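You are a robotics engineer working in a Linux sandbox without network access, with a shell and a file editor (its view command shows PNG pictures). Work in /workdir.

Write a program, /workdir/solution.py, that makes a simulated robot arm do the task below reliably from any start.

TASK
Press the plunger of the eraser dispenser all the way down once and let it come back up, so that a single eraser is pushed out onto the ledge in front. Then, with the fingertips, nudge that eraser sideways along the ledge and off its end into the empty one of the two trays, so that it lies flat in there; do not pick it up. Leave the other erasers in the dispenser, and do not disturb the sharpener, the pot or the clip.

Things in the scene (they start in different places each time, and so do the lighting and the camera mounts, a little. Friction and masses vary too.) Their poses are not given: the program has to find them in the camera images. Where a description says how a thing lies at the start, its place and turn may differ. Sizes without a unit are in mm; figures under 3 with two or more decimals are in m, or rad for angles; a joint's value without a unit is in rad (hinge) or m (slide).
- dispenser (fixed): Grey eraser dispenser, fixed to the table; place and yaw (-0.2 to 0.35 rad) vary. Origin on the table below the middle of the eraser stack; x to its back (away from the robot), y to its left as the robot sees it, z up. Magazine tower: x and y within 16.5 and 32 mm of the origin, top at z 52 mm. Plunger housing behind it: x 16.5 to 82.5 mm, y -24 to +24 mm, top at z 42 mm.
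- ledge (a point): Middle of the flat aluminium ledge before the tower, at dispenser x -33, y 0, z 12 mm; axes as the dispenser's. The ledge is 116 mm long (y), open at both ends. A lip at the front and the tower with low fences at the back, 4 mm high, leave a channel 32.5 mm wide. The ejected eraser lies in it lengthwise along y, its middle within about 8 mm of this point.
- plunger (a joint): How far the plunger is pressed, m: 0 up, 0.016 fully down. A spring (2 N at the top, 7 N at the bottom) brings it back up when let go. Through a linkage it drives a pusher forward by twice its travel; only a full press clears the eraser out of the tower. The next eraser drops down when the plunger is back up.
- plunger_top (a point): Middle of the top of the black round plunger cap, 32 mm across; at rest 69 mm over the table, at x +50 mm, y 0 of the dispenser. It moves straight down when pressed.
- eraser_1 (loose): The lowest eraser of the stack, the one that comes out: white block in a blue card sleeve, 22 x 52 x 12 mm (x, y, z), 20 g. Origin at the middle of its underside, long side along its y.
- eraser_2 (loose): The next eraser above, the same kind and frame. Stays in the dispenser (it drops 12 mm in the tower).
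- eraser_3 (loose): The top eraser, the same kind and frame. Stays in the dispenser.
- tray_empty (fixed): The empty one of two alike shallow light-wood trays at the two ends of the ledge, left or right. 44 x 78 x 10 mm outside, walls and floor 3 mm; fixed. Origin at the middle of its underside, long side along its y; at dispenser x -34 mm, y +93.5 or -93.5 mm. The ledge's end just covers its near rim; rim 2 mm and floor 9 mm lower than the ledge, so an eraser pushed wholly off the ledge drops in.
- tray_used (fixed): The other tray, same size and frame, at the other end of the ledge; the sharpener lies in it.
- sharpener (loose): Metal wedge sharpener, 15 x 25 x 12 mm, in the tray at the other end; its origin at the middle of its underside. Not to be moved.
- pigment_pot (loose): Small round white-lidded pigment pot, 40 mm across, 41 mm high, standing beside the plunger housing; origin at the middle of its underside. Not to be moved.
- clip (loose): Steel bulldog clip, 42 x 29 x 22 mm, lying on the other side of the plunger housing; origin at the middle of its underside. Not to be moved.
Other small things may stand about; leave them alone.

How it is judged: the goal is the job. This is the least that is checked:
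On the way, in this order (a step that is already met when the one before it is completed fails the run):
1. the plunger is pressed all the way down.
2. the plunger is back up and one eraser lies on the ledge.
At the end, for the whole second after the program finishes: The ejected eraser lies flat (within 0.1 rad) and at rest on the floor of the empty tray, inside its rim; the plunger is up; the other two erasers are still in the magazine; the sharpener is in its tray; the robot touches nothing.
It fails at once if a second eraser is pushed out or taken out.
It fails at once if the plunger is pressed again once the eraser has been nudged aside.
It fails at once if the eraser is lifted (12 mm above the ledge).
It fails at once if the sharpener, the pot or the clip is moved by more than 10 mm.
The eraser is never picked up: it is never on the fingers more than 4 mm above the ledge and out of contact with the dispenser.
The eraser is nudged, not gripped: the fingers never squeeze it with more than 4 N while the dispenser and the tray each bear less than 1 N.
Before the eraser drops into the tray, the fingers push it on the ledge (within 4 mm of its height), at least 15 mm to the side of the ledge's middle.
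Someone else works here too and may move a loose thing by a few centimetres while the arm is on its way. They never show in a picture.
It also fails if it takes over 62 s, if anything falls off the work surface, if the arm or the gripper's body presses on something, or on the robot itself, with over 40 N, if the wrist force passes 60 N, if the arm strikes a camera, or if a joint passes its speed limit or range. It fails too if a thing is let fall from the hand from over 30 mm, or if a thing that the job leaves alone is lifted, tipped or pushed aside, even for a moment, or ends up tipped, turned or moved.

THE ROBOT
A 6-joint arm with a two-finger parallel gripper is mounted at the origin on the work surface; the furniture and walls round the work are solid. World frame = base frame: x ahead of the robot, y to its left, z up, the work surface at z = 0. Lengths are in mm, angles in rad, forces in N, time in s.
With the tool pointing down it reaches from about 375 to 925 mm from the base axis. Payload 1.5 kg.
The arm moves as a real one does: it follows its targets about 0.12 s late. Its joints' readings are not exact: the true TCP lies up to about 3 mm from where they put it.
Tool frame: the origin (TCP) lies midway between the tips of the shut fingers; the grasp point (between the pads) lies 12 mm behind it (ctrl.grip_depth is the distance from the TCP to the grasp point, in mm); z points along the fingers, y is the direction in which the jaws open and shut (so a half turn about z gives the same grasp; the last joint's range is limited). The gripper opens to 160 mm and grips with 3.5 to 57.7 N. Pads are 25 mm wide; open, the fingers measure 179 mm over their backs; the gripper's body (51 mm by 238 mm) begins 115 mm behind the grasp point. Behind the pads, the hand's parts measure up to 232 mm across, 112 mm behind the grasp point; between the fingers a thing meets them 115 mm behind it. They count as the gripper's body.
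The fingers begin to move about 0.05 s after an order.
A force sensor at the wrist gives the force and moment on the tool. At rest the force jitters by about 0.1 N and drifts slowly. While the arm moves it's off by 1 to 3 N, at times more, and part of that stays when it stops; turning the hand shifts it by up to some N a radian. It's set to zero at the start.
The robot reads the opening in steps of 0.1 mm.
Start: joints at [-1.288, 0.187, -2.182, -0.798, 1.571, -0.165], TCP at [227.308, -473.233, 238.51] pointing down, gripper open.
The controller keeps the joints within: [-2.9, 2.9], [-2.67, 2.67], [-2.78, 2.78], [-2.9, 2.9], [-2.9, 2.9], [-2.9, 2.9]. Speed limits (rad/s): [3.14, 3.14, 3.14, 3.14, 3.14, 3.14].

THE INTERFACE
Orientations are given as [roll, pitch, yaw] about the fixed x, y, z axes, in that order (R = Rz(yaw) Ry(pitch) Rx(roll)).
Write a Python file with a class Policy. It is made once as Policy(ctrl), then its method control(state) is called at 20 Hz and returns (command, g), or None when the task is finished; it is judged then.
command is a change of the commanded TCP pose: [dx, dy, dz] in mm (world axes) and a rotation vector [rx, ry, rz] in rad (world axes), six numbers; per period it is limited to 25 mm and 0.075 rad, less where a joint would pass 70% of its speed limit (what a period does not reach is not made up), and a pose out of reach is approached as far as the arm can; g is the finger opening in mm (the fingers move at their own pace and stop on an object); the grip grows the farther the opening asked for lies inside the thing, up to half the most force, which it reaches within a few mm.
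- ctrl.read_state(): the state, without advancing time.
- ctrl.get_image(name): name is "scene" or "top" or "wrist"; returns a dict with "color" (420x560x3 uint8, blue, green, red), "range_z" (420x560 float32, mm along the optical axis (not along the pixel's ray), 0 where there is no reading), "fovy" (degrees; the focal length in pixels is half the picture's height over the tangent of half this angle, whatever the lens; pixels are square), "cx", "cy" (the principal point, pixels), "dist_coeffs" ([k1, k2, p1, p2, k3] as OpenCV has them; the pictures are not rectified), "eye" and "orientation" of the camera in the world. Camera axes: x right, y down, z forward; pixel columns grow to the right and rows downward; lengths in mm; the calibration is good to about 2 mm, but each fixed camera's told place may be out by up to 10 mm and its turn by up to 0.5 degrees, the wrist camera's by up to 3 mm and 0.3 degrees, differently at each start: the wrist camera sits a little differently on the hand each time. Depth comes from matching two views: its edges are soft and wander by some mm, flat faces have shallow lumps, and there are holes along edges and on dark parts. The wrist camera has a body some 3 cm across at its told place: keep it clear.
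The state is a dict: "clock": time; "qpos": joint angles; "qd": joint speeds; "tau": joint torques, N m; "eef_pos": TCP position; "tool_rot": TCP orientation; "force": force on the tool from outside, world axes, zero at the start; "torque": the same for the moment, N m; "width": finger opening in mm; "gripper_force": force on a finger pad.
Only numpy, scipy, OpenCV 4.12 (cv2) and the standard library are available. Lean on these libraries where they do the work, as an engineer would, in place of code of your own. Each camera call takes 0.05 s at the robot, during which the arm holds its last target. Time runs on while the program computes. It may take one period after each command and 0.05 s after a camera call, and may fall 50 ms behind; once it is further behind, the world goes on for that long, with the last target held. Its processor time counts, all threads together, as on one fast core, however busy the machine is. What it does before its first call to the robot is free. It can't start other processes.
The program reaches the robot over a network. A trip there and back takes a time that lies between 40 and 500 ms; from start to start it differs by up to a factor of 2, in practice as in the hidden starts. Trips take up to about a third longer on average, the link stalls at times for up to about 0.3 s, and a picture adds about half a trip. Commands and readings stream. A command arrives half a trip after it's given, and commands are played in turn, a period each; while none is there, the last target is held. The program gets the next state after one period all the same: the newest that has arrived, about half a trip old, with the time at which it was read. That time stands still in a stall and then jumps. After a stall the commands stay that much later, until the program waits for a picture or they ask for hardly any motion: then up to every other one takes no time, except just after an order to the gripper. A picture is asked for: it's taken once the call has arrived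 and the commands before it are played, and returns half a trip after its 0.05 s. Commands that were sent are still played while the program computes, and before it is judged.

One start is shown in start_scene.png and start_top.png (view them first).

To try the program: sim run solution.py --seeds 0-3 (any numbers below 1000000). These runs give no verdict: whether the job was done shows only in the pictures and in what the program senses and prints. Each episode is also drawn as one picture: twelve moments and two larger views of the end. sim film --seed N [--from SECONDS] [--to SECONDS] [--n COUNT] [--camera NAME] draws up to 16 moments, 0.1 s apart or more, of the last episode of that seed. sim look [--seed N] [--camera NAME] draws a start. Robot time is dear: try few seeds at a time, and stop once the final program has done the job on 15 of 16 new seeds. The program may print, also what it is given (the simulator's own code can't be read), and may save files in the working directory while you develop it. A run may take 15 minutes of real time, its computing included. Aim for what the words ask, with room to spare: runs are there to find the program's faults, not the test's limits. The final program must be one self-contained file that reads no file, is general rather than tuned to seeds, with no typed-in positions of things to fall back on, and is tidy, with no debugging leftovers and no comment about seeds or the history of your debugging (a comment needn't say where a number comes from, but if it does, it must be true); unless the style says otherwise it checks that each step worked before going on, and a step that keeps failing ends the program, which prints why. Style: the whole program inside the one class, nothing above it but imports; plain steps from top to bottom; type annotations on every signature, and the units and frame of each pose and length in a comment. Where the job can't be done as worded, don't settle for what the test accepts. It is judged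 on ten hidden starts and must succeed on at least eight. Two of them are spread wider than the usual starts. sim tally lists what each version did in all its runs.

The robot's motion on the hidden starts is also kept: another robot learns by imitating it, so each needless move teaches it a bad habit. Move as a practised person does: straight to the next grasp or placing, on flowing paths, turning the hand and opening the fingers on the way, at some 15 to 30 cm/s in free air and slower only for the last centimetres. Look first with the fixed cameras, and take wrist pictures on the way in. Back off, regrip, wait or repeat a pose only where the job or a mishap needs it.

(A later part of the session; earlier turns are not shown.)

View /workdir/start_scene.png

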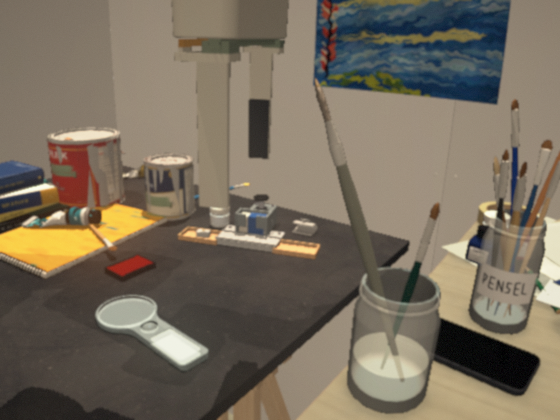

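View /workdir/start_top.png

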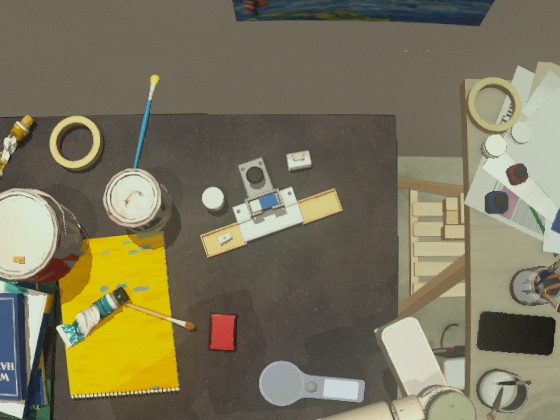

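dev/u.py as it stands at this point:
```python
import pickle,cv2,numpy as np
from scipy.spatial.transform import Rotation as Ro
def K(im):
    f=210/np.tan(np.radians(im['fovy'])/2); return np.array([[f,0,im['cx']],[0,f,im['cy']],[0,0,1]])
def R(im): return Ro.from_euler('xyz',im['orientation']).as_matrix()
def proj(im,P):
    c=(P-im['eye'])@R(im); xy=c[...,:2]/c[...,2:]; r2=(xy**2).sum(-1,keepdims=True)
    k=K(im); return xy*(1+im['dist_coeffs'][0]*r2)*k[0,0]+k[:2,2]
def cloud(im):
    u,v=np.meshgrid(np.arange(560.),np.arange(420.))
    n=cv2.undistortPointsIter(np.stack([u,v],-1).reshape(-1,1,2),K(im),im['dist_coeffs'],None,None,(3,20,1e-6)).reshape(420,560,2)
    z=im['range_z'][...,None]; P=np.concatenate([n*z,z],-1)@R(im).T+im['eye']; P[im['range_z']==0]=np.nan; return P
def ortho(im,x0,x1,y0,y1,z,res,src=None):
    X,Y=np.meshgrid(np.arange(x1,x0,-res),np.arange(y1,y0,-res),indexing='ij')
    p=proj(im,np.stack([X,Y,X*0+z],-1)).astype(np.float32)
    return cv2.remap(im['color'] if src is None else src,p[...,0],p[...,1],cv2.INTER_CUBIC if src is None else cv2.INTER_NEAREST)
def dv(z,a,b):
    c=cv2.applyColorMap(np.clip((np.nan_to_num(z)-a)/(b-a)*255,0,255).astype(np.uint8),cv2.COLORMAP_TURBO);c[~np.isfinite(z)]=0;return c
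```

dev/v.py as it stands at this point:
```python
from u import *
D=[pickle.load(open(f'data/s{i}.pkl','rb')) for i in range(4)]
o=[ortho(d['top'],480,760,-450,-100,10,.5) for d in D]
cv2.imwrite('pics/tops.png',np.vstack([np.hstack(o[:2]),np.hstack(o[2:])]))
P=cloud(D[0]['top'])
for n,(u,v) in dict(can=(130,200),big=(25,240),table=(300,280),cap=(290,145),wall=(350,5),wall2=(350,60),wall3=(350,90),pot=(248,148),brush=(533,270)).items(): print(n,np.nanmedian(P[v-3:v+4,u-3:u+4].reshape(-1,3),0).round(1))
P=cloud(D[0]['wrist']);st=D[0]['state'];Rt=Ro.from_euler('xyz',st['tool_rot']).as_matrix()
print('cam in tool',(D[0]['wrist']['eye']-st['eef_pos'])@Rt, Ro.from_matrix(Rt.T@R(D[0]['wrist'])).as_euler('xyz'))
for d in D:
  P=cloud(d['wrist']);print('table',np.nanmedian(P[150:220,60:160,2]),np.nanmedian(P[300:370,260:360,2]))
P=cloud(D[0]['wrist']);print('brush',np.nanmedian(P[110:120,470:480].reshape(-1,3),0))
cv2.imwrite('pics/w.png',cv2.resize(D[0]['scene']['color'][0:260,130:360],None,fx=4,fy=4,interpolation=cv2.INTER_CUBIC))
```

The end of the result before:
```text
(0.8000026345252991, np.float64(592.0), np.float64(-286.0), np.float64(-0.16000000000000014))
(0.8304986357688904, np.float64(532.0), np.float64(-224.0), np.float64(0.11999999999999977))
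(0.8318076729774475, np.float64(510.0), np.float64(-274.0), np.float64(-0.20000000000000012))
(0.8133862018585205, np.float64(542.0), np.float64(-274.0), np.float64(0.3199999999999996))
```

```bash
cd /workdir; sim run dev/probe.py --seeds 0-1; cat > dev/v.py <<'E'
from u import *
import sys
np.set_printoptions(precision=2,suppress=True,linewidth=200)
for i in range(2):
    log,ims,d=pickle.load(open(f'data/p{i}.pkl','rb'))
    for k,(t,st,p) in enumerate(log):
        if i==0 or t in('press','hold','up'):
          if t!='go' or k%4==0: print(t,round(st['clock'],2),p,st['eef_pos'],st['force'],st['tool_rot'],round(st['width'],1))
    names=['moving','hover','pressed','up','mid','scene']
    o=[ims[n][0]['color'] for n in names]
    cv2.imwrite(f'pics/p{i}.png',np.vstack([np.hstack(o[:3]),np.hstack(o[3:])]))
E
python3 dev/v.py
```

View /workdir/pics/p0.png

```text
seed 0: ran (15.92 s, 0.15 s of it while the program computed)
  peaks (forces smoothed over 0.04 s; joint_speed as a share of its limit): {'wrist_N': 32.42, 'joint_speed': 0.27}
  printed:
    (0.8318076729774475, np.float64(510.0), np.float64(-274.0), np.float64(-0.20000000000000012)) 0.25824917
seed 1: ran (16.9 s, 0.17 s of it while the program computed)
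  peaks (forces smoothed over 0.04 s; joint_speed as a share of its limit): {'wrist_N': 34.55, 'joint_speed': 0.18}
  printed:
    (0.8133862018585205, np.float64(542.0), np.float64(-274.0), np.float64(0.3199999999999996)) 0.26903109899999994
seed 0 drawn, picture: /workdir/pics/film_6_0.png
seed 1 drawn, picture: /workdir/pics/film_6_1.png
2 run
go 0.0 [ 226.12 -467.39  233.6 ] [ 225.69 -467.63  233.72] [0. 0. 0.] [-3.14  0.01 -1.12] 160.0
go 0.5 [ 235.79 -462.06  230.88] [ 225.7  -467.61  233.77] [-0.05 -0.17 -0.08] [-3.14  0.01 -1.12] 155.6
go 0.7 [ 256.45 -450.68  225.07] [ 231.98 -468.21  235.74] [-1.08 -0.36  0.31] [-3.14  0.   -1.14] 118.0
go 0.89 [ 285.79 -434.5   216.82] [ 249.12 -460.79  232.36] [-0.6  -0.45 -0.73] [ 3.14  0.   -1.17] 79.1
go 1.1 [ 321.5  -414.83  206.78] [ 276.6  -445.52  224.49] [-0.18 -0.07 -0.27] [ 3.14 -0.   -1.22] 36.8
go 1.3 [ 361.26 -392.91  195.6 ] [ 308.86 -427.86  215.48] [-0.95 -0.17 -0.19] [ 3.14 -0.   -1.28] 2.4
go 1.5 [ 402.76 -370.04  183.93] [ 346.62 -405.66  203.61] [ 0.08  0.81 -0.36] [ 3.14 -0.   -1.36] 0.5
go 1.7 [ 443.67 -347.49  172.43] [ 387.7  -383.24  192.1 ] [ 0.17 -0.13 -0.27] [ 3.14 -0.   -1.44] 0.5
go 1.9 [ 481.7  -326.54  161.74] [ 428.96 -360.39  180.21] [ 0.76 -0.3  -0.18] [ 3.14 -0.   -1.52] 0.5
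go 2.1 [ 514.51 -308.45  152.51] [ 468.22 -338.61  168.83] [ 0.32 -0.09  0.21] [ 3.14 -0.01 -1.59] 0.5
go 2.3 [ 539.8  -294.51  145.4 ] [ 503.21 -319.19  158.67] [0.57 0.65 0.05] [ 3.14 -0.01 -1.66] 0.5
go 2.5 [ 555.26 -286.    141.05] [ 531.97 -303.7   150.77] [ 0.6  -0.12 -0.51] [ 3.14 -0.01 -1.71] 0.5
w 2.69 [ 559.   -283.93  140.  ] [ 550.76 -293.1   145.16] [ 0.71 -0.1  -0.52] [ 3.14 -0.01 -1.75] 0.5
w 2.96 [ 559.   -283.93  140.  ] [ 560.17 -289.33  144.24] [ 0.83 -0.05 -0.09] [ 3.14 -0.01 -1.77] 0.5
w 3.01 [ 559.   -283.93  140.  ] [ 560.21 -289.54  144.36] [ 0.66 -0.41  0.05] [ 3.14 -0.01 -1.77] 0.5
w 3.06 [ 559.   -283.93  140.  ] [ 560.17 -289.45  144.25] [ 0.84 -0.19 -0.38] [ 3.14 -0.01 -1.77] 0.5
w 3.11 [ 559.   -283.93  140.  ] [ 560.15 -289.36  144.22] [ 0.96  0.2  -0.35] [ 3.14 -0.01 -1.77] 0.5
w 3.16 [ 559.   -283.93  140.  ] [ 560.17 -289.46  144.28] [ 0.72 -0.3  -0.6 ] [ 3.14 -0.01 -1.77] 0.5
w 3.21 [ 559.   -283.93  140.  ] [ 560.24 -289.52  144.34] [ 0.75 -0.33 -0.49] [ 3.14 -0.01 -1.77] 0.5
w 3.26 [ 559.   -283.93  140.  ] [ 560.33 -289.52  144.4 ] [ 0.9  -0.12 -0.23] [ 3.14 -0.01 -1.77] 0.5
w 3.31 [ 559.   -283.93  140.  ] [ 560.37 -289.57  144.45] [ 0.84 -0.31 -0.39] [ 3.14 -0.01 -1.77] 0.5
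w 3.36 [ 559.   -283.93  140.  ] [ 560.38 -289.61  144.46] [ 0.66 -0.32 -0.32] [ 3.14 -0.01 -1.77] 0.5
w 3.41 [ 559.   -283.93  140.  ] [ 560.4  -289.58  144.46] [ 0.57 -0.34 -0.31] [ 3.14 -0.01 -1.77] 0.5
w 3.46 [ 559.   -283.93  140.  ] [ 560.42 -289.6   144.48] [ 0.64 -0.12 -0.09] [ 3.14 -0.01 -1.77] 0.5
down 3.51 [ 559.   -283.93  139.33] [ 560.42 -289.63  144.49] [ 0.7  -0.21 -0.33] [ 3.14 -0.01 -1.77] 0.5
down 3.97 [ 559.   -283.93  137.42] [ 560.49 -289.67  144.75] [ 0.61 -0.35 -0.42] [ 3.14 -0.01 -1.77] 0.5
down 4.02 [ 559.   -283.93  134.46] [ 560.52 -289.61  144.75] [ 0.42 -0.14 -0.34] [ 3.14 -0.01 -1.77] 0.5
down 4.07 [ 559.   -283.93  130.62] [ 560.56 -289.53  144.75] [ 0.61 -0.04 -0.02] [ 3.14 -0.01 -1.77] 0.5
down 4.12 [ 559.   -283.93  126.08] [ 560.57 -289.52  144.75] [ 0.63 -0.27 -0.31] [ 3.14 -0.01 -1.77] 0.5
down 4.17 [ 559.   -283.93  121.02] [ 560.73 -289.62  144.76] [ 0.04 -0.16 -0.21] [ 3.14 -0.01 -1.77] 0.5
down 4.21 [ 559.   -283.93  115.6 ] [ 561.5  -290.03  144.57] [ 0.77 -0.1   0.48] [-3.14 -0.02 -1.77] 0.5
down 4.27 [ 559.   -283.93  110.  ] [ 562.45 -290.71  142.76] [ 1.1  -0.76  1.17] [-3.14 -0.02 -1.77] 0.5
down 4.31 [ 559.   -283.93  104.4 ] [ 562.42 -290.74  139.79] [ 0.89 -0.47  0.43] [-3.14 -0.02 -1.77] 0.5
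down 4.37 [ 559.   -283.93   98.98] [ 561.71 -290.21  133.79] [ 0.19 -0.13 -0.09] [-3.14 -0.02 -1.77] 0.5
down 4.42 [ 559.   -283.93   93.92] [ 561.06 -289.75  127.94] [ 0.16  0.19 -0.01] [ 3.14 -0.01 -1.77] 0.5
down 4.47 [ 559.   -283.93   89.37] [ 560.66 -289.53  122.  ] [ 0.56  0.17 -0.5 ] [ 3.14 -0.01 -1.77] 0.5
down 4.52 [ 559.   -283.93   85.54] [ 560.51 -289.41  116.12] [ 0.58 -0.23 -0.46] [ 3.14 -0.01 -1.77] 0.5
down 4.57 [ 559.   -283.93   82.58] [ 560.45 -289.36  110.36] [ 1.   -0.14 -0.54] [ 3.14 -0.01 -1.77] 0.5
down 4.62 [ 559.   -283.93   80.67] [ 560.38 -289.34  104.78] [ 0.39 -0.51 -0.39] [ 3.14 -0.01 -1.77] 0.5
down 4.67 [ 559.   -283.93   80.  ] [ 560.3  -289.29   99.53] [ 0.62 -0.7  -0.87] [ 3.14 -0.01 -1.77] 0.5
down 4.72 [ 559.   -283.93   80.  ] [ 560.23 -289.23   94.78] [ 0.55 -0.42 -0.37] [ 3.14 -0.01 -1.77] 0.5
down 4.77 [ 559.   -283.93   80.  ] [ 560.16 -289.2    90.72] [ 0.18 -0.76 -0.66] [ 3.14 -0.01 -1.77] 0.5
down 4.82 [ 559.   -283.93   80.  ] [ 560.1  -289.17   87.5 ] [ 0.71 -0.35 -0.96] [ 3.14 -0.01 -1.77] 0.5
down 4.87 [ 559.   -283.93   80.  ] [ 560.05 -289.14   85.3 ] [ 0.59 -0.51 -0.81] [ 3.14 -0.01 -1.77] 0.5
down 4.92 [ 559.   -283.93   80.  ] [ 560.09 -289.16   84.3 ] [ 0.69  0.01 -0.79] [ 3.14 -0.01 -1.77] 0.5
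down 4.97 [ 559.   -283.93   80.  ] [ 560.4  -289.35   84.42] [ 0.52 -0.13 -0.45] [ 3.14 -0.01 -1.77] 0.5
down 5.02 [ 559.   -283.93   80.  ] [ 560.92 -289.67   85.03] [ 0.64 -0.41  0.17] [ 3.14 -0.01 -1.77] 0.5
down 5.07 [ 559.   -283.93   80.  ] [ 561.01 -289.74   85.06] [ 0.84 -0.54  0.01] [ 3.14 -0.01 -1.77] 0.5
down 5.11 [ 559.   -283.93   80.  ] [ 560.71 -289.59   84.76] [ 0.09 -0.31 -0.43] [ 3.14 -0.01 -1.77] 0.5
down 5.17 [ 559.   -283.93   80.  ] [ 560.82 -289.61   84.86] [ 0.28 -0.76 -0.22] [ 3.14 -0.01 -1.77] 0.5
press 5.21 [ 559.   -283.93   79.5 ] [ 560.96 -289.7    85.04] [ 0.54 -0.51  0.13] [ 3.14 -0.01 -1.77] 0.5
press 5.47 [ 559.   -283.93   79.  ] [ 560.76 -289.59   84.87] [ 0.35 -0.35 -0.1 ] [ 3.14 -0.01 -1.77] 0.5
press 5.53 [ 559.   -283.93   78.5 ] [ 560.76 -289.58   84.88] [ 0.48 -0.52 -0.08] [ 3.14 -0.01 -1.77] 0.5
press 5.58 [ 559.   -283.93   78.  ] [ 560.76 -289.58   84.89] [ 0.6  -0.36 -0.29] [ 3.14 -0.01 -1.77] 0.5
press 5.62 [ 559.   -283.93   77.5 ] [ 560.74 -289.58   84.86] [ 0.43 -0.23 -0.06] [ 3.14 -0.01 -1.77] 0.5
press 5.67 [ 559.   -283.93   77.  ] [ 560.73 -289.57   84.86] [ 0.6  -0.34 -0.06] [ 3.14 -0.01 -1.77] 0.5
press 5.72 [ 559.   -283.93   76.5 ] [ 560.93 -289.67   84.83] [ 0.76 -0.52  0.29] [ 3.14 -0.01 -1.77] 0.5
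press 5.78 [ 559.   -283.93   76.  ] [ 561.02 -289.75   84.45] [ 0.66 -0.42  0.3 ] [ 3.14 -0.01 -1.77] 0.5
press 5.83 [ 559.   -283.93   75.5 ] [ 560.9  -289.7    83.73] [ 0.61 -0.37 -0.16] [ 3.14 -0.01 -1.77] 0.5
press 5.88 [ 559.   -283.93   75.  ] [ 560.76 -289.57   82.95] [ 0.78 -0.36 -0.04] [ 3.14 -0.01 -1.77] 0.5
press 5.92 [ 559.   -283.93   74.5 ] [ 560.66 -289.49   82.22] [ 0.87 -0.29  0.01] [ 3.14 -0.01 -1.77] 0.5
press 5.97 [ 559.   -283.93   74.  ] [ 560.61 -289.49   81.6 ] [ 0.69 -0.4   0.05] [ 3.14 -0.01 -1.77] 0.5
press 6.02 [ 559.   -283.93   73.5 ] [ 560.62 -289.5    81.13] [ 0.6  -0.03 -0.15] [ 3.14 -0.01 -1.77] 0.5
press 6.08 [ 559.   -283.93   73.  ] [ 560.65 -289.5    80.52] [ 0.61 -0.03 -0.12] [ 3.14 -0.01 -1.77] 0.5
press 6.12 [ 559.   -283.93   72.5 ] [ 560.65 -289.51   80.  ] [ 0.63 -0.08 -0.3 ] [ 3.14 -0.01 -1.77] 0.5
press 6.17 [ 559.   -283.93   72.  ] [ 560.66 -289.5    79.57] [ 0.49 -0.11 -0.05] [ 3.14 -0.01 -1.77] 0.5
press 6.22 [ 559.   -283.93   71.5 ] [ 560.67 -289.48   78.97] [ 0.6  -0.5  -0.33] [ 3.14 -0.01 -1.77] 0.5
press 6.28 [ 559.   -283.93   71.  ] [ 560.66 -289.49   78.47] [ 0.6  -0.19 -0.19] [ 3.14 -0.01 -1.77] 0.5
press 6.33 [ 559.   -283.93   70.5 ] [ 560.66 -289.5    77.97] [ 0.57 -0.35  0.03] [ 3.14 -0.01 -1.77] 0.5
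press 6.38 [ 559.   -283.93   70.  ] [ 560.66 -289.49   77.46] [ 1.   -0.1  -0.33] [ 3.14 -0.01 -1.77] 0.5
press 6.42 [ 559.   -283.93   69.5 ] [ 560.67 -289.49   76.96] [ 0.49 -0.28 -0.29] [ 3.14 -0.01 -1.77] 0.5
press 6.47 [ 559.   -283.93   69.  ] [ 560.67 -289.49   76.54] [ 0.42 -0.23  0.09] [ 3.14 -0.01 -1.77] 0.5
press 6.53 [ 559.   -283.93   68.5 ] [ 560.66 -289.49   75.96] [ 0.5  -0.41 -0.21] [ 3.14 -0.01 -1.77] 0.5
press 6.57 [ 559.   -283.93   68.  ] [ 560.66 -289.49   75.54] [ 0.43 -0.48 -0.26] [ 3.14 -0.01 -1.77] 0.5
press 6.62 [ 559.   -283.93   67.5 ] [ 560.67 -289.49   74.96] [ 0.36 -0.19  0.04] [ 3.14 -0.01 -1.77] 0.5
press 6.67 [ 559.   -283.93   67.  ] [ 560.66 -289.49   74.46] [ 0.55 -0.06  0.08] [ 3.14 -0.01 -1.77] 0.5
press 6.72 [ 559.   -283.93   66.5 ] [ 560.67 -289.49   73.96] [ 0.89 -0.12 -0.03] [ 3.14 -0.01 -1.77] 0.5
press 6.78 [ 559.   -283.93   66.  ] [ 560.67 -289.49   73.46] [ 0.48 -0.24 -0.15] [ 3.14 -0.01 -1.77] 0.5
press 6.83 [ 559.   -283.93   65.5 ] [ 560.67 -289.49   72.96] [ 0.69 -0.12 -0.13] [ 3.14 -0.01 -1.77] 0.5
press 6.88 [ 559.   -283.93   65.  ] [ 560.67 -289.49   72.46] [ 0.49 -0.14 -0.08] [ 3.14 -0.01 -1.77] 0.5
press 6.92 [ 559.   -283.93   64.5 ] [ 560.67 -289.49   71.96] [ 0.42  0.11 -0.02] [ 3.14 -0.01 -1.77] 0.5
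press 6.97 [ 559.   -283.93   64.  ] [ 560.67 -289.49   71.46] [ 0.5  -0.08  0.05] [ 3.14 -0.01 -1.77] 0.5
press 7.03 [ 559.   -283.93   63.5 ] [ 560.67 -289.49   70.96] [ 0.62 -0.33 -0.34] [ 3.14 -0.01 -1.77] 0.5
press 7.08 [ 559.   -283.93   63.  ] [ 560.67 -289.49   70.46] [ 0.53 -0.18 -0.03] [ 3.14 -0.01 -1.77] 0.5
press 7.12 [ 559.   -283.93   62.5 ] [ 560.67 -289.49   69.96] [ 0.38 -0.18  0.12] [ 3.14 -0.01 -1.77] 0.5
press 7.17 [ 559.   -283.93   62.  ] [ 560.67 -289.49   69.46] [ 0.43  0.08 -0.05] [ 3.14 -0.01 -1.77] 0.5
press 7.22 [ 559.   -283.93   61.5 ] [ 560.67 -289.49   68.96] [ 0.67 -0.03 -0.1 ] [ 3.14 -0.01 -1.77] 0.5
press 7.28 [ 559.   -283.93   61.  ] [ 560.67 -289.49   68.46] [ 0.82 -0.13 -0.36] [ 3.14 -0.01 -1.77] 0.5
press 7.33 [ 559.   -283.93   60.5 ] [ 560.72 -289.52   68.05] [-0.02  0.43  1.6 ] [ 3.14 -0.01 -1.77] 0.5
press 7.38 [ 559.   -283.93   60.  ] [ 560.72 -289.52   67.65] [-0.19  0.48  1.85] [ 3.14 -0.01 -1.77] 0.5
press 7.42 [ 559.   -283.93   59.8 ] [ 560.72 -289.52   67.14] [-0.54  0.46  1.77] [ 3.14 -0.01 -1.77] 0.5
press 7.47 [ 559.   -283.93   59.6 ] [ 560.75 -289.53   66.7 ] [-0.88  0.96  2.95] [ 3.14 -0.01 -1.77] 0.5
press 7.53 [ 559.   -283.93   59.4 ] [ 560.75 -289.54   66.24] [-1.02  1.05  3.35] [ 3.14 -0.01 -1.77] 0.5
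press 7.58 [ 559.   -283.93   59.2 ] [ 560.76 -289.55   65.73] [-1.46  1.45  4.38] [ 3.14 -0.01 -1.77] 0.5
press 7.62 [ 559.   -283.93   59.  ] [ 560.76 -289.54   65.28] [-1.5   1.45  3.98] [ 3.14 -0.01 -1.77] 0.5
press 7.67 [ 559.   -283.93   58.8 ] [ 560.76 -289.54   64.91] [-1.45  1.36  4.4 ] [ 3.14 -0.01 -1.77] 0.5
press 7.72 [ 559.   -283.93   58.6 ] [ 560.77 -289.55   64.71] [-1.29  1.57  4.51] [ 3.14 -0.01 -1.77] 0.5
press 7.78 [ 559.   -283.93   58.4 ] [ 560.76 -289.54   64.47] [-1.47  1.58  4.61] [ 3.14 -0.01 -1.77] 0.5
press 7.83 [ 559.   -283.93   58.2 ] [ 560.77 -289.55   64.28] [-1.55  1.53  4.65] [ 3.14 -0.01 -1.77] 0.5
press 7.88 [ 559.   -283.93   58.  ] [ 560.77 -289.55   64.07] [-1.46  1.67  4.76] [ 3.14 -0.01 -1.77] 0.5
press 7.92 [ 559.   -283.93   57.8 ] [ 560.77 -289.54   63.86] [-1.54  1.6   5.06] [ 3.14 -0.01 -1.77] 0.5
press 7.97 [ 559.   -283.93   57.6 ] [ 560.77 -289.55   63.65] [-1.76  1.35  4.96] [ 3.14 -0.01 -1.77] 0.5
press 8.03 [ 559.   -283.93   57.4 ] [ 560.77 -289.55   63.44] [-1.61  1.34  5.11] [ 3.14 -0.01 -1.77] 0.5
press 8.07 [ 559.   -283.93   57.2 ] [ 560.77 -289.55   63.24] [-1.5   1.74  5.25] [ 3.14 -0.01 -1.77] 0.5
press 8.12 [ 559.   -283.93   57.  ] [ 560.77 -289.55   63.05] [-1.81  1.64  5.38] [ 3.14 -0.01 -1.77] 0.5
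press 8.18 [ 559.   -283.93   56.8 ] [ 560.77 -289.55   62.86] [-1.79  1.72  5.5 ] [ 3.14 -0.01 -1.77] 0.5
press 8.22 [ 559.   -283.93   56.6 ] [ 560.77 -289.55   62.66] [-1.94  1.52  5.78] [ 3.14 -0.01 -1.77] 0.5
press 8.28 [ 559.   -283.93   56.4 ] [ 560.78 -289.55   62.47] [-1.94  1.66  5.67] [ 3.14 -0.01 -1.77] 0.5
press 8.32 [ 559.   -283.93   56.2 ] [ 560.78 -289.55   62.31] [-2.14  1.72  5.93] [ 3.14 -0.01 -1.77] 0.5
press 8.38 [ 559.   -283.93   56.  ] [ 560.78 -289.55   62.09] [-2.16  1.5   5.73] [ 3.14 -0.01 -1.77] 0.5
press 8.43 [ 559.   -283.93   55.8 ] [ 560.78 -289.55   61.9 ] [-2.29  1.58  6.09] [ 3.14 -0.01 -1.77] 0.5
press 8.47 [ 559.   -283.93   55.6 ] [ 560.78 -289.55   61.7 ] [-2.37  1.63  6.38] [ 3.14 -0.01 -1.77] 0.5
press 8.53 [ 559.   -283.93   55.4 ] [ 560.79 -289.56   61.52] [-2.5   1.78  6.27] [ 3.14 -0.01 -1.77] 0.5
press 8.57 [ 559.   -283.93   55.2 ] [ 560.79 -289.56   61.35] [-2.49  1.74  6.33] [ 3.14 -0.01 -1.77] 0.5
press 8.62 [ 559.   -283.93   55.  ] [ 560.79 -289.56   61.17] [-2.5   1.61  6.38] [ 3.14 -0.01 -1.77] 0.5
press 8.68 [ 559.   -283.93   54.8 ] [ 560.8  -289.56   60.98] [-2.69  1.79  6.51] [ 3.14 -0.01 -1.77] 0.5
press 8.72 [ 559.   -283.93   54.6 ] [ 560.8  -289.56   60.8 ] [-2.55  1.95  6.8 ] [ 3.14 -0.01 -1.77] 0.5
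press 8.78 [ 559.   -283.93   54.4 ] [ 560.8  -289.57   60.61] [-2.38  1.96  6.84] [ 3.14 -0.01 -1.77] 0.5
press 8.82 [ 559.   -283.93   54.2 ] [ 560.79 -289.56   60.38] [-2.58  1.92  6.31] [ 3.14 -0.01 -1.77] 0.5
press 8.88 [ 559.   -283.93   54.  ] [ 560.8  -289.56   60.19] [-2.68  1.86  6.49] [ 3.14 -0.01 -1.77] 0.5
press 8.93 [ 559.   -283.93   53.8 ] [ 560.8  -289.56   60.01] [-2.85  1.99  7.13] [ 3.14 -0.01 -1.77] 0.5
press 8.97 [ 559.   -283.93   53.6 ] [ 560.8  -289.56   59.84] [-2.9   1.69  6.8 ] [ 3.14 -0.01 -1.77] 0.5
press 9.03 [ 559.   -283.93   53.4 ] [ 560.79 -289.56   59.58] [-2.66  1.65  6.61] [ 3.14 -0.01 -1.77] 0.5
press 9.07 [ 559.   -283.93   53.2 ] [ 560.78 -289.55   59.34] [-2.37  1.35  5.94] [ 3.14 -0.01 -1.77] 0.5
press 9.12 [ 559.   -283.93   53.  ] [ 560.77 -289.54   59.11] [-2.13  1.44  5.75] [ 3.14 -0.01 -1.77] 0.5
press 9.18 [ 559.   -283.93   52.8 ] [ 560.77 -289.55   58.89] [-2.07  1.34  5.66] [ 3.14 -0.01 -1.77] 0.5
press 9.22 [ 559.   -283.93   52.6 ] [ 560.77 -289.54   58.68] [-2.17  1.19  5.51] [ 3.14 -0.01 -1.77] 0.5
press 9.28 [ 559.   -283.93   52.4 ] [ 560.77 -289.54   58.49] [-2.06  1.52  5.99] [ 3.14 -0.01 -1.77] 0.5
press 9.32 [ 559.   -283.93   52.2 ] [ 560.77 -289.54   58.29] [-2.02  1.51  5.83] [ 3.14 -0.01 -1.77] 0.5
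press 9.38 [ 559.   -283.93   52.  ] [ 560.77 -289.54   58.09] [-1.87  1.54  5.84] [ 3.14 -0.01 -1.77] 0.5
press 9.43 [ 559.   -283.93   51.8 ] [ 560.77 -289.55   57.9 ] [-2.09  1.47  5.88] [ 3.14 -0.01 -1.77] 0.5
press 9.45 [ 559.   -283.93   51.6 ] [ 560.77 -289.54   57.8 ] [-2.08  1.48  5.77] [ 3.14 -0.01 -1.77] 0.5
press 9.52 [ 559.   -283.93   51.4 ] [ 560.77 -289.55   57.54] [-2.1   1.37  5.72] [ 3.14 -0.01 -1.77] 0.5
press 9.57 [ 559.   -283.93   51.2 ] [ 560.77 -289.55   57.32] [-2.09  1.45  5.84] [ 3.14 -0.01 -1.77] 0.5
press 9.62 [ 559.   -283.93   51.  ] [ 560.77 -289.54   57.13] [-1.9   1.5   6.14] [ 3.14 -0.01 -1.77] 0.5
< truncated lines 147-256 >
... -1.25] 0.5
press 7.32 [ 589.46 -258.27   65.5 ] [ 591.1  -263.87   73.71] [-0.19 -0.1   0.3 ] [ 3.14 -0.01 -1.25] 0.5
press 7.38 [ 589.46 -258.27   65.  ] [ 591.1  -263.87   73.12] [-0.19  0.03  0.21] [ 3.14 -0.01 -1.25] 0.5
press 7.41 [ 589.46 -258.27   64.5 ] [ 591.1  -263.87   72.79] [-0.13 -0.18  0.27] [ 3.14 -0.01 -1.25] 0.5
press 7.47 [ 589.46 -258.27   64.  ] [ 591.1  -263.87   72.21] [-0.14 -0.03  0.29] [ 3.14 -0.01 -1.25] 0.5
press 7.52 [ 589.46 -258.27   63.5 ] [ 591.1  -263.87   71.71] [-0.36  0.15  0.29] [ 3.14 -0.01 -1.25] 0.5
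press 7.57 [ 589.46 -258.27   63.  ] [ 591.1  -263.87   71.21] [-0.39  0.14  0.09] [ 3.14 -0.01 -1.25] 0.5
press 7.61 [ 589.46 -258.27   62.5 ] [ 591.1  -263.87   70.79] [-0.16  0.28 -0.04] [ 3.14 -0.01 -1.25] 0.5
press 7.66 [ 589.46 -258.27   62.  ] [ 591.1  -263.87   70.29] [-0.27 -0.06  0.23] [ 3.14 -0.01 -1.25] 0.5
press 7.72 [ 589.46 -258.27   61.5 ] [ 591.1  -263.87   69.71] [0.15 0.15 0.34] [ 3.14 -0.01 -1.25] 0.5
press 7.78 [ 589.46 -258.27   61.  ] [ 591.1  -263.87   69.12] [0.21 0.11 0.37] [ 3.14 -0.01 -1.25] 0.5
press 7.82 [ 589.46 -258.27   60.5 ] [ 591.1  -263.87   68.71] [-0.05  0.11  0.57] [ 3.14 -0.01 -1.25] 0.5
press 7.87 [ 589.46 -258.27   60.  ] [ 591.1  -263.87   68.21] [-0.07  0.15  0.35] [ 3.14 -0.01 -1.25] 0.5
press 7.92 [ 589.46 -258.27   59.8 ] [ 591.18 -263.9    67.82] [-1.48  0.71  2.43] [ 3.14 -0.01 -1.25] 0.5
press 7.97 [ 589.46 -258.27   59.6 ] [ 591.18 -263.9    67.41] [-0.86  0.64  2.35] [ 3.14 -0.01 -1.25] 0.5
press 8.03 [ 589.46 -258.27   59.4 ] [ 591.18 -263.9    66.83] [-1.61  1.17  3.1 ] [ 3.14 -0.01 -1.25] 0.5
press 8.06 [ 589.46 -258.27   59.2 ] [ 591.19 -263.91   66.56] [-2.1   1.4   3.36] [ 3.14 -0.01 -1.25] 0.5
press 8.12 [ 589.46 -258.27   59.  ] [ 591.2  -263.91   65.97] [-1.99  1.2   3.71] [ 3.14 -0.01 -1.25] 0.5
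press 8.17 [ 589.46 -258.27   58.8 ] [ 591.2  -263.91   65.47] [-1.93  1.41  3.87] [ 3.14 -0.01 -1.25] 0.5
press 8.22 [ 589.46 -258.27   58.6 ] [ 591.2  -263.9    64.98] [-2.06  1.3   4.  ] [ 3.14 -0.01 -1.25] 0.5
press 8.28 [ 589.46 -258.27   58.4 ] [ 591.2  -263.91   64.72] [-2.37  1.42  4.  ] [ 3.14 -0.01 -1.25] 0.5
press 8.32 [ 589.46 -258.27   58.2 ] [ 591.2  -263.91   64.51] [-2.17  1.48  4.25] [ 3.14 -0.01 -1.25] 0.5
press 8.36 [ 589.46 -258.27   58.  ] [ 591.2  -263.91   64.38] [-2.14  1.15  4.19] [ 3.14 -0.01 -1.25] 0.5
press 8.4 [ 589.46 -258.27   57.8 ] [ 591.2  -263.91   64.22] [-2.13  1.4   4.43] [ 3.14 -0.01 -1.25] 0.5
press 8.47 [ 589.46 -258.27   57.6 ] [ 591.21 -263.91   63.95] [-2.31  1.39  4.36] [ 3.14 -0.01 -1.25] 0.5
press 8.52 [ 589.46 -258.27   57.4 ] [ 591.21 -263.91   63.74] [-2.59  1.47  4.66] [ 3.14 -0.01 -1.25] 0.5
press 8.57 [ 589.46 -258.27   57.2 ] [ 591.21 -263.91   63.5 ] [-2.42  1.35  4.51] [ 3.14 -0.01 -1.25] 0.5
press 8.62 [ 589.46 -258.27   57.  ] [ 591.21 -263.91   63.33] [-2.48  1.55  4.63] [ 3.14 -0.01 -1.25] 0.5
press 8.66 [ 589.46 -258.27   56.8 ] [ 591.21 -263.91   63.15] [-2.56  1.45  4.68] [ 3.14 -0.01 -1.25] 0.5
press 8.71 [ 589.46 -258.27   56.6 ] [ 591.21 -263.91   62.95] [-2.47  1.35  4.79] [ 3.14 -0.01 -1.25] 0.5
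press 8.77 [ 589.46 -258.27   56.4 ] [ 591.21 -263.91   62.71] [-2.27  1.45  5.  ] [ 3.14 -0.01 -1.25] 0.5
press 8.81 [ 589.46 -258.27   56.2 ] [ 591.21 -263.91   62.54] [-2.38  1.72  5.06] [ 3.14 -0.01 -1.25] 0.5
press 8.87 [ 589.46 -258.27   56.  ] [ 591.21 -263.91   62.3 ] [-2.71  1.55  5.34] [ 3.14 -0.01 -1.25] 0.5
press 8.92 [ 589.46 -258.27   55.8 ] [ 591.21 -263.91   62.1 ] [-2.82  1.65  5.21] [ 3.14 -0.01 -1.25] 0.5
press 8.97 [ 589.46 -258.27   55.6 ] [ 591.21 -263.91   61.9 ] [-2.61  1.54  5.33] [ 3.14 -0.01 -1.25] 0.5
press 9.01 [ 589.46 -258.27   55.4 ] [ 591.21 -263.91   61.73] [-2.71  1.6   5.27] [ 3.14 -0.01 -1.25] 0.5
press 9.07 [ 589.46 -258.27   55.2 ] [ 591.22 -263.91   61.51] [-2.7   1.73  5.44] [ 3.14 -0.01 -1.25] 0.5
press 9.12 [ 589.46 -258.27   55.  ] [ 591.22 -263.91   61.29] [-2.9   1.69  5.61] [ 3.14 -0.01 -1.25] 0.5
press 9.16 [ 589.46 -258.27   54.8 ] [ 591.22 -263.91   61.15] [-2.6   1.49  5.68] [ 3.14 -0.01 -1.25] 0.5
press 9.22 [ 589.46 -258.27   54.6 ] [ 591.22 -263.91   60.89] [-2.48  1.7   5.75] [ 3.14 -0.01 -1.25] 0.5
press 9.27 [ 589.46 -258.27   54.4 ] [ 591.22 -263.91   60.73] [-2.61  1.83  5.68] [ 3.14 -0.01 -1.25] 0.5
press 9.31 [ 589.46 -258.27   54.2 ] [ 591.22 -263.91   60.56] [-2.65  1.85  5.59] [ 3.14 -0.01 -1.25] 0.5
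press 9.37 [ 589.46 -258.27   54.  ] [ 591.22 -263.91   60.33] [-2.69  1.7   5.92] [ 3.14 -0.01 -1.25] 0.5
press 9.42 [ 589.46 -258.27   53.8 ] [ 591.22 -263.91   60.14] [-2.8   1.83  5.72] [ 3.14 -0.01 -1.25] 0.5
press 9.47 [ 589.46 -258.27   53.6 ] [ 591.21 -263.9    59.92] [-2.38  1.66  5.23] [ 3.14 -0.01 -1.25] 0.5
press 9.52 [ 589.46 -258.27   53.4 ] [ 591.2  -263.9    59.69] [-2.27  1.5   5.26] [ 3.14 -0.01 -1.25] 0.5
press 9.56 [ 589.46 -258.27   53.2 ] [ 591.2  -263.9    59.52] [-2.12  1.55  5.41] [ 3.14 -0.01 -1.25] 0.5
press 9.62 [ 589.46 -258.27   53.  ] [ 591.21 -263.9    59.29] [-2.37  1.72  5.48] [ 3.14 -0.01 -1.25] 0.5
press 9.67 [ 589.46 -258.27   52.8 ] [ 591.21 -263.9    59.09] [-2.22  1.6   5.4 ] [ 3.14 -0.01 -1.25] 0.5
press 9.72 [ 589.46 -258.27   52.6 ] [ 591.21 -263.9    58.9 ] [-2.25  1.61  5.6 ] [ 3.14 -0.01 -1.25] 0.5
press 9.77 [ 589.46 -258.27   52.4 ] [ 591.21 -263.9    58.7 ] [-2.37  1.61  5.81] [ 3.14 -0.01 -1.25] 0.5
press 9.82 [ 589.46 -258.27   52.2 ] [ 591.21 -263.9    58.51] [-2.54  1.66  5.74] [ 3.14 -0.01 -1.25] 0.5
press 9.86 [ 589.46 -258.27   52.  ] [ 591.21 -263.9    58.35] [-2.64  1.62  5.66] [ 3.14 -0.01 -1.25] 0.5
press 9.93 [ 589.46 -258.27   51.8 ] [ 591.21 -263.9    58.08] [-2.84  1.68  5.72] [ 3.14 -0.01 -1.25] 0.5
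press 9.97 [ 589.46 -258.27   51.6 ] [ 591.21 -263.9    57.92] [-2.81  1.54  5.51] [ 3.14 -0.01 -1.25] 0.5
press 10.02 [ 589.46 -258.27   51.4 ] [ 591.21 -263.9    57.73] [-2.76  1.75  5.53] [ 3.14 -0.01 -1.25] 0.5
press 10.07 [ 589.46 -258.27   51.2 ] [ 591.21 -263.9    57.53] [-2.58  1.68  5.59] [ 3.14 -0.01 -1.25] 0.5
press 10.12 [ 589.46 -258.27   51.  ] [ 591.21 -263.91   57.33] [-2.63  1.51  5.68] [ 3.14 -0.01 -1.25] 0.5
press 10.17 [ 589.46 -258.27   50.8 ] [ 591.21 -263.9    57.14] [-2.61  1.63  6.18] [ 3.14 -0.01 -1.25] 0.5
press 10.22 [ 589.46 -258.27   50.6 ] [ 591.21 -263.9    56.91] [-2.5   1.51  5.86] [ 3.14 -0.01 -1.25] 0.5
press 10.27 [ 589.46 -258.27   50.4 ] [ 591.22 -263.91   56.75] [-2.43  1.56  5.86] [ 3.14 -0.01 -1.25] 0.5
press 10.32 [ 589.46 -258.27   50.2 ] [ 591.21 -263.9    56.55] [-2.49  1.5   6.02] [ 3.14 -0.01 -1.25] 0.5
press 10.37 [ 589.46 -258.27   50.  ] [ 591.21 -263.91   56.36] [-2.62  1.55  5.99] [ 3.14 -0.01 -1.25] 0.5
press 10.42 [ 589.46 -258.27   49.8 ] [ 591.22 -263.9    56.17] [-2.56  1.76  6.04] [ 3.14 -0.01 -1.25] 0.5
press 10.47 [ 589.46 -258.27   49.6 ] [ 591.21 -263.9    55.97] [-2.56  1.67  6.19] [ 3.14 -0.01 -1.25] 0.5
press 10.52 [ 589.46 -258.27   49.4 ] [ 591.22 -263.9    55.77] [-2.52  1.67  6.41] [ 3.14 -0.01 -1.25] 0.5
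press 10.57 [ 589.46 -258.27   49.2 ] [ 591.22 -263.9    55.58] [-2.66  1.87  6.15] [ 3.14 -0.01 -1.25] 0.5
press 10.62 [ 589.46 -258.27   49.  ] [ 591.21 -263.9    55.35] [-2.47  1.72  6.13] [ 3.14 -0.01 -1.25] 0.5
press 10.67 [ 589.46 -258.27   48.8 ] [ 591.21 -263.9    55.18] [-2.59  1.78  6.22] [ 3.14 -0.01 -1.25] 0.5
press 10.72 [ 589.46 -258.27   48.6 ] [ 591.21 -263.9    54.94] [-2.54  1.57  6.  ] [ 3.14 -0.01 -1.25] 0.5
press 10.75 [ 589.46 -258.27   48.4 ] [ 591.21 -263.9    54.85] [-2.41  1.77  6.21] [ 3.14 -0.01 -1.25] 0.5
press 10.82 [ 589.46 -258.27   48.2 ] [ 591.21 -263.9    54.58] [-2.53  1.82  6.27] [ 3.14 -0.01 -1.25] 0.5
press 10.87 [ 589.46 -258.27   48.  ] [ 591.21 -263.9    54.39] [-2.62  1.78  6.3 ] [ 3.14 -0.01 -1.25] 0.5
press 10.92 [ 589.46 -258.27   47.8 ] [ 591.22 -263.9    54.2 ] [-2.42  1.81  6.3 ] [ 3.14 -0.01 -1.25] 0.5
press 10.97 [ 589.46 -258.27   47.6 ] [ 591.21 -263.9    53.96] [-2.41  1.74  6.67] [ 3.14 -0.01 -1.25] 0.5
press 11.02 [ 589.46 -258.27   47.4 ] [ 591.22 -263.9    53.8 ] [-2.5   1.81  6.49] [ 3.14 -0.01 -1.25] 0.5
press 11.07 [ 589.46 -258.27   47.2 ] [ 591.21 -263.9    53.61] [-2.55  1.86  6.52] [ 3.14 -0.01 -1.25] 0.5
press 11.11 [ 589.46 -258.27   47.  ] [ 591.22 -263.9    53.45] [-2.47  1.93  6.54] [ 3.14 -0.01 -1.25] 0.5
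press 11.18 [ 589.46 -258.27   46.8 ] [ 591.22 -263.9    53.19] [-2.56  1.74  6.57] [ 3.14 -0.01 -1.25] 0.5
press 11.22 [ 589.46 -258.27   46.6 ] [ 591.22 -263.9    53.02] [-2.57  1.82  6.83] [ 3.14 -0.01 -1.25] 0.5
press 11.28 [ 589.46 -258.27   46.4 ] [ 591.22 -263.9    52.8 ] [-2.78  1.77  6.58] [ 3.14 -0.01 -1.25] 0.5
press 11.32 [ 589.46 -258.27   46.2 ] [ 591.22 -263.9    52.61] [-2.53  1.66  6.69] [ 3.14 -0.01 -1.25] 0.5
press 11.38 [ 589.46 -258.27   46.  ] [ 591.22 -263.9    52.41] [-2.36  1.77  6.84] [ 3.14 -0.01 -1.25] 0.5
press 11.42 [ 589.46 -258.27   45.8 ] [ 591.22 -263.9    52.25] [-2.64  1.72  6.77] [ 3.14 -0.01 -1.25] 0.5
press 11.47 [ 589.46 -258.27   45.6 ] [ 591.22 -263.9    52.06] [-2.63  1.67  7.25] [ 3.14 -0.01 -1.25] 0.5
press 11.52 [ 589.46 -258.27   45.4 ] [ 591.27 -263.92   52.02] [-4.11  2.48  9.46] [ 3.14 -0.01 -1.25] 0.5
press 11.57 [ 589.46 -258.27   45.2 ] [ 591.32 -263.94   51.98] [-5.6   3.38 11.61] [ 3.14 -0.01 -1.25] 0.5
press 11.61 [ 589.46 -258.27   45.  ] [ 591.34 -263.94   51.96] [-6.55  3.94 12.87] [ 3.14 -0.02 -1.25] 0.5
press 11.67 [ 589.46 -258.27   44.8 ] [ 591.38 -263.96   51.92] [-7.79  4.55 14.84] [ 3.14 -0.02 -1.25] 0.5
press 11.72 [ 589.46 -258.27   44.6 ] [ 591.42 -263.98   51.89] [-8.98  5.28 16.9 ] [ 3.14 -0.02 -1.25] 0.5
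hold 11.77 [ 589.46 -258.27   44.6 ] [ 591.45 -263.99   51.86] [-10.08   6.16  18.63] [ 3.14 -0.02 -1.25] 0.5
hold 11.82 [ 589.46 -258.27   44.6 ] [ 591.49 -264.     51.83] [-11.34   6.75  20.31] [ 3.14 -0.02 -1.25] 0.5
hold 11.87 [ 589.46 -258.27   44.6 ] [ 591.53 -264.02   51.8 ] [-12.57   7.53  22.21] [ 3.14 -0.02 -1.25] 0.5
hold 11.92 [ 589.46 -258.27   44.6 ] [ 591.56 -264.03   51.77] [-13.9    8.32  24.03] [ 3.14 -0.02 -1.25] 0.5
hold 11.97 [ 589.46 -258.27   44.6 ] [ 591.6  -264.05   51.75] [-14.77   8.84  25.87] [ 3.14 -0.02 -1.25] 0.5
hold 12.02 [ 589.46 -258.27   44.6 ] [ 591.63 -264.06   51.72] [-15.89   9.6   27.66] [ 3.14 -0.02 -1.25] 0.5
hold 12.07 [ 589.46 -258.27   44.6 ] [ 591.65 -264.06   51.71] [-16.6    9.97  28.39] [ 3.14 -0.02 -1.25] 0.5
hold 12.12 [ 589.46 -258.27   44.6 ] [ 591.64 -264.06   51.7 ] [-16.66  10.    28.59] [ 3.14 -0.02 -1.25] 0.5
hold 12.17 [ 589.46 -258.27   44.6 ] [ 591.65 -264.06   51.7 ] [-16.72   9.94  28.47] [ 3.14 -0.02 -1.25] 0.5
hold 12.22 [ 589.46 -258.27   44.6 ] [ 591.64 -264.06   51.7 ] [-16.5   10.05  28.47] [ 3.14 -0.02 -1.25] 0.5
hold 12.27 [ 589.46 -258.27   44.6 ] [ 591.65 -264.07   51.7 ] [-16.6   10.01  28.35] [ 3.14 -0.02 -1.25] 0.5
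hold 12.32 [ 589.46 -258.27   44.6 ] [ 591.64 -264.07   51.7 ] [-16.53  10.1   28.51] [ 3.14 -0.02 -1.25] 0.5
up 12.35 [ 589.46 -258.27   45.05] [ 591.64 -264.07   51.7 ] [-16.55   9.89  28.53] [ 3.14 -0.02 -1.25] 0.5
up 12.72 [ 589.46 -258.27   46.34] [ 591.64 -264.06   51.7 ] [-16.63  10.05  28.45] [ 3.14 -0.02 -1.25] 0.5
up 12.78 [ 589.46 -258.27   48.33] [ 591.65 -264.07   51.71] [-16.6   10.1   28.44] [ 3.14 -0.02 -1.25] 0.5
up 12.82 [ 589.46 -258.27   50.91] [ 591.65 -264.06   51.7 ] [-16.73  10.21  28.58] [ 3.14 -0.02 -1.25] 0.5
up 12.88 [ 589.46 -258.27   53.97] [ 591.65 -264.07   51.7 ] [-16.59  10.18  28.51] [ 3.14 -0.02 -1.25] 0.5
up 12.93 [ 589.46 -258.27   57.38] [ 591.65 -264.07   51.71] [-16.66   9.9   28.58] [ 3.14 -0.02 -1.25] 0.5
up 12.97 [ 589.46 -258.27   61.03] [ 591.63 -264.06   51.71] [-16.11   9.68  27.76] [ 3.14 -0.02 -1.25] 0.5
up 13.03 [ 589.46 -258.27   64.8 ] [ 591.47 -264.     51.85] [-11.38   6.66  19.41] [ 3.14 -0.02 -1.25] 0.5
up 13.07 [ 589.46 -258.27   68.57] [ 591.22 -263.91   52.09] [-2.97  1.81  6.31] [ 3.14 -0.01 -1.25] 0.5
up 13.11 [ 589.46 -258.27   72.22] [ 591.15 -263.88   52.94] [-0.85  1.19  4.54] [ 3.14 -0.01 -1.25] 0.5
up 13.18 [ 589.46 -258.27   75.63] [ 591.16 -263.87   55.72] [-1.25  1.05  4.35] [ 3.14 -0.01 -1.25] 0.5
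up 13.22 [ 589.46 -258.27   78.69] [ 591.1  -263.85   58.28] [0.64 0.2  2.61] [ 3.14 -0.01 -1.25] 0.5
up 13.28 [ 589.46 -258.27   81.27] [ 591.09 -263.86   61.69] [0.84 0.41 1.71] [ 3.14 -0.01 -1.25] 0.5
up 13.32 [ 589.46 -258.27   83.26] [ 591.07 -263.83   65.51] [1.16 0.02 0.59] [ 3.14 -0.01 -1.25] 0.5
up 13.38 [ 589.46 -258.27   84.55] [ 590.95 -263.87   69.46] [0.43 0.34 0.28] [ 3.14 -0.01 -1.25] 0.5
up 13.41 [ 589.46 -258.27   85.  ] [ 590.65 -263.74   71.88] [-0.33 -0.24 -0.21] [ 3.14 -0.01 -1.25] 0.5
up 13.48 [ 588.71 -259.14   85.  ] [ 590.61 -263.47   77.43] [-0.2   0.09 -0.03] [ 3.14 -0.01 -1.25] 0.5
up 13.85 [ 586.65 -261.55   85.  ] [ 590.67 -263.62   89.39] [ 0.13  0.49 -0.71] [ 3.14 -0.01 -1.25] 0.5
up 13.9 [ 583.52 -265.18   85.  ] [ 590.5  -263.58   89.27] [-0.2   0.48 -0.6 ] [ 3.14 -0.01 -1.25] 0.5
up 13.95 [ 579.6  -269.73   85.  ] [ 590.73 -263.65   89.49] [-0.04  0.32 -0.17] [ 3.14 -0.01 -1.25] 0.5
up 13.99 [ 575.16 -274.9    85.  ] [ 590.8  -263.67   89.54] [ 0.27  0.33 -0.14] [ 3.14 -0.01 -1.25] 0.5
up 14.05 [ 570.45 -280.37   85.  ] [ 590.76 -263.72   89.49] [ 0.1   0.32 -0.28] [ 3.14 -0.01 -1.25] 0.5
up 14.1 [ 565.74 -285.85   85.  ] [ 590.76 -263.73   89.51] [ 0.02  0.91 -0.15] [ 3.14 -0.01 -1.25] 0.5
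up 14.14 [ 561.3  -291.02   85.  ] [ 590.43 -264.28   89.55] [ 1.04  1.43 -0.03] [ 3.14 -0.01 -1.25] 0.5
up 14.19 [ 557.38 -295.57   85.  ] [ 588.48 -266.69   89.59] [1.59 0.95 0.74] [ 3.14 -0.01 -1.25] 0.5
up 14.24 [ 554.25 -299.2    85.  ] [ 585.14 -270.67   89.57] [0.56 0.66 0.63] [ 3.14 -0.01 -1.25] 0.5
up 14.29 [ 552.19 -301.61   85.  ] [ 580.87 -275.51   89.52] [0.3  0.99 0.42] [ 3.14 -0.01 -1.25] 0.5
up 14.35 [ 551.44 -302.48   85.  ] [ 575.29 -281.97   89.51] [0.15 0.32 0.19] [ 3.14 -0.01 -1.25] 0.5
up 14.39 [ 551.44 -302.48   85.  ] [ 571.16 -286.88   89.57] [-0.05 -0.05  0.36] [ 3.14 -0.01 -1.25] 0.5
up 14.76 [ 551.44 -302.48   85.  ] [ 553.08 -308.3    89.88] [ 0.3   0.65 -0.12] [ 3.14 -0.01 -1.25] 0.5
up 14.8 [ 551.44 -302.48   85.  ] [ 553.14 -308.25   89.91] [ 0.16  0.56 -0.09] [ 3.14 -0.01 -1.25] 0.5
up 14.85 [ 551.44 -302.48   85.  ] [ 552.99 -308.58   89.92] [-0.2   0.1   0.16] [ 3.14 -0.01 -1.25] 0.5
up 14.91 [ 551.44 -302.48   85.  ] [ 553.05 -308.45   89.92] [-0.14  0.28  0.06] [ 3.14 -0.01 -1.25] 0.5
up 14.95 [ 551.44 -302.48   85.  ] [ 553.14 -308.29   89.92] [-0.02  0.47 -0.02] [ 3.14 -0.01 -1.25] 0.5
up 15.0 [ 551.44 -302.48   85.  ] [ 553.11 -308.33   89.92] [0.02 0.07 0.04] [ 3.14 -0.01 -1.25] 0.5
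up 15.05 [ 551.44 -302.48   85.  ] [ 553.05 -308.27   89.86] [-0.31  0.37 -0.08] [ 3.14 -0.01 -1.25] 0.5
up 15.1 [ 551.44 -302.48   85.  ] [ 553.07 -308.14   89.82] [-0.07 -0.1   0.06] [ 3.14 -0.01 -1.25] 0.5
up 15.16 [ 551.44 -302.48   85.  ] [ 553.09 -308.1    89.83] [-0.1   0.16  0.1 ] [ 3.14 -0.01 -1.25] 0.5
up 15.21 [ 551.44 -302.48   85.  ] [ 553.09 -308.08   89.83] [-0.2  -0.05 -0.02] [ 3.14 -0.01 -1.25] 0.5
```

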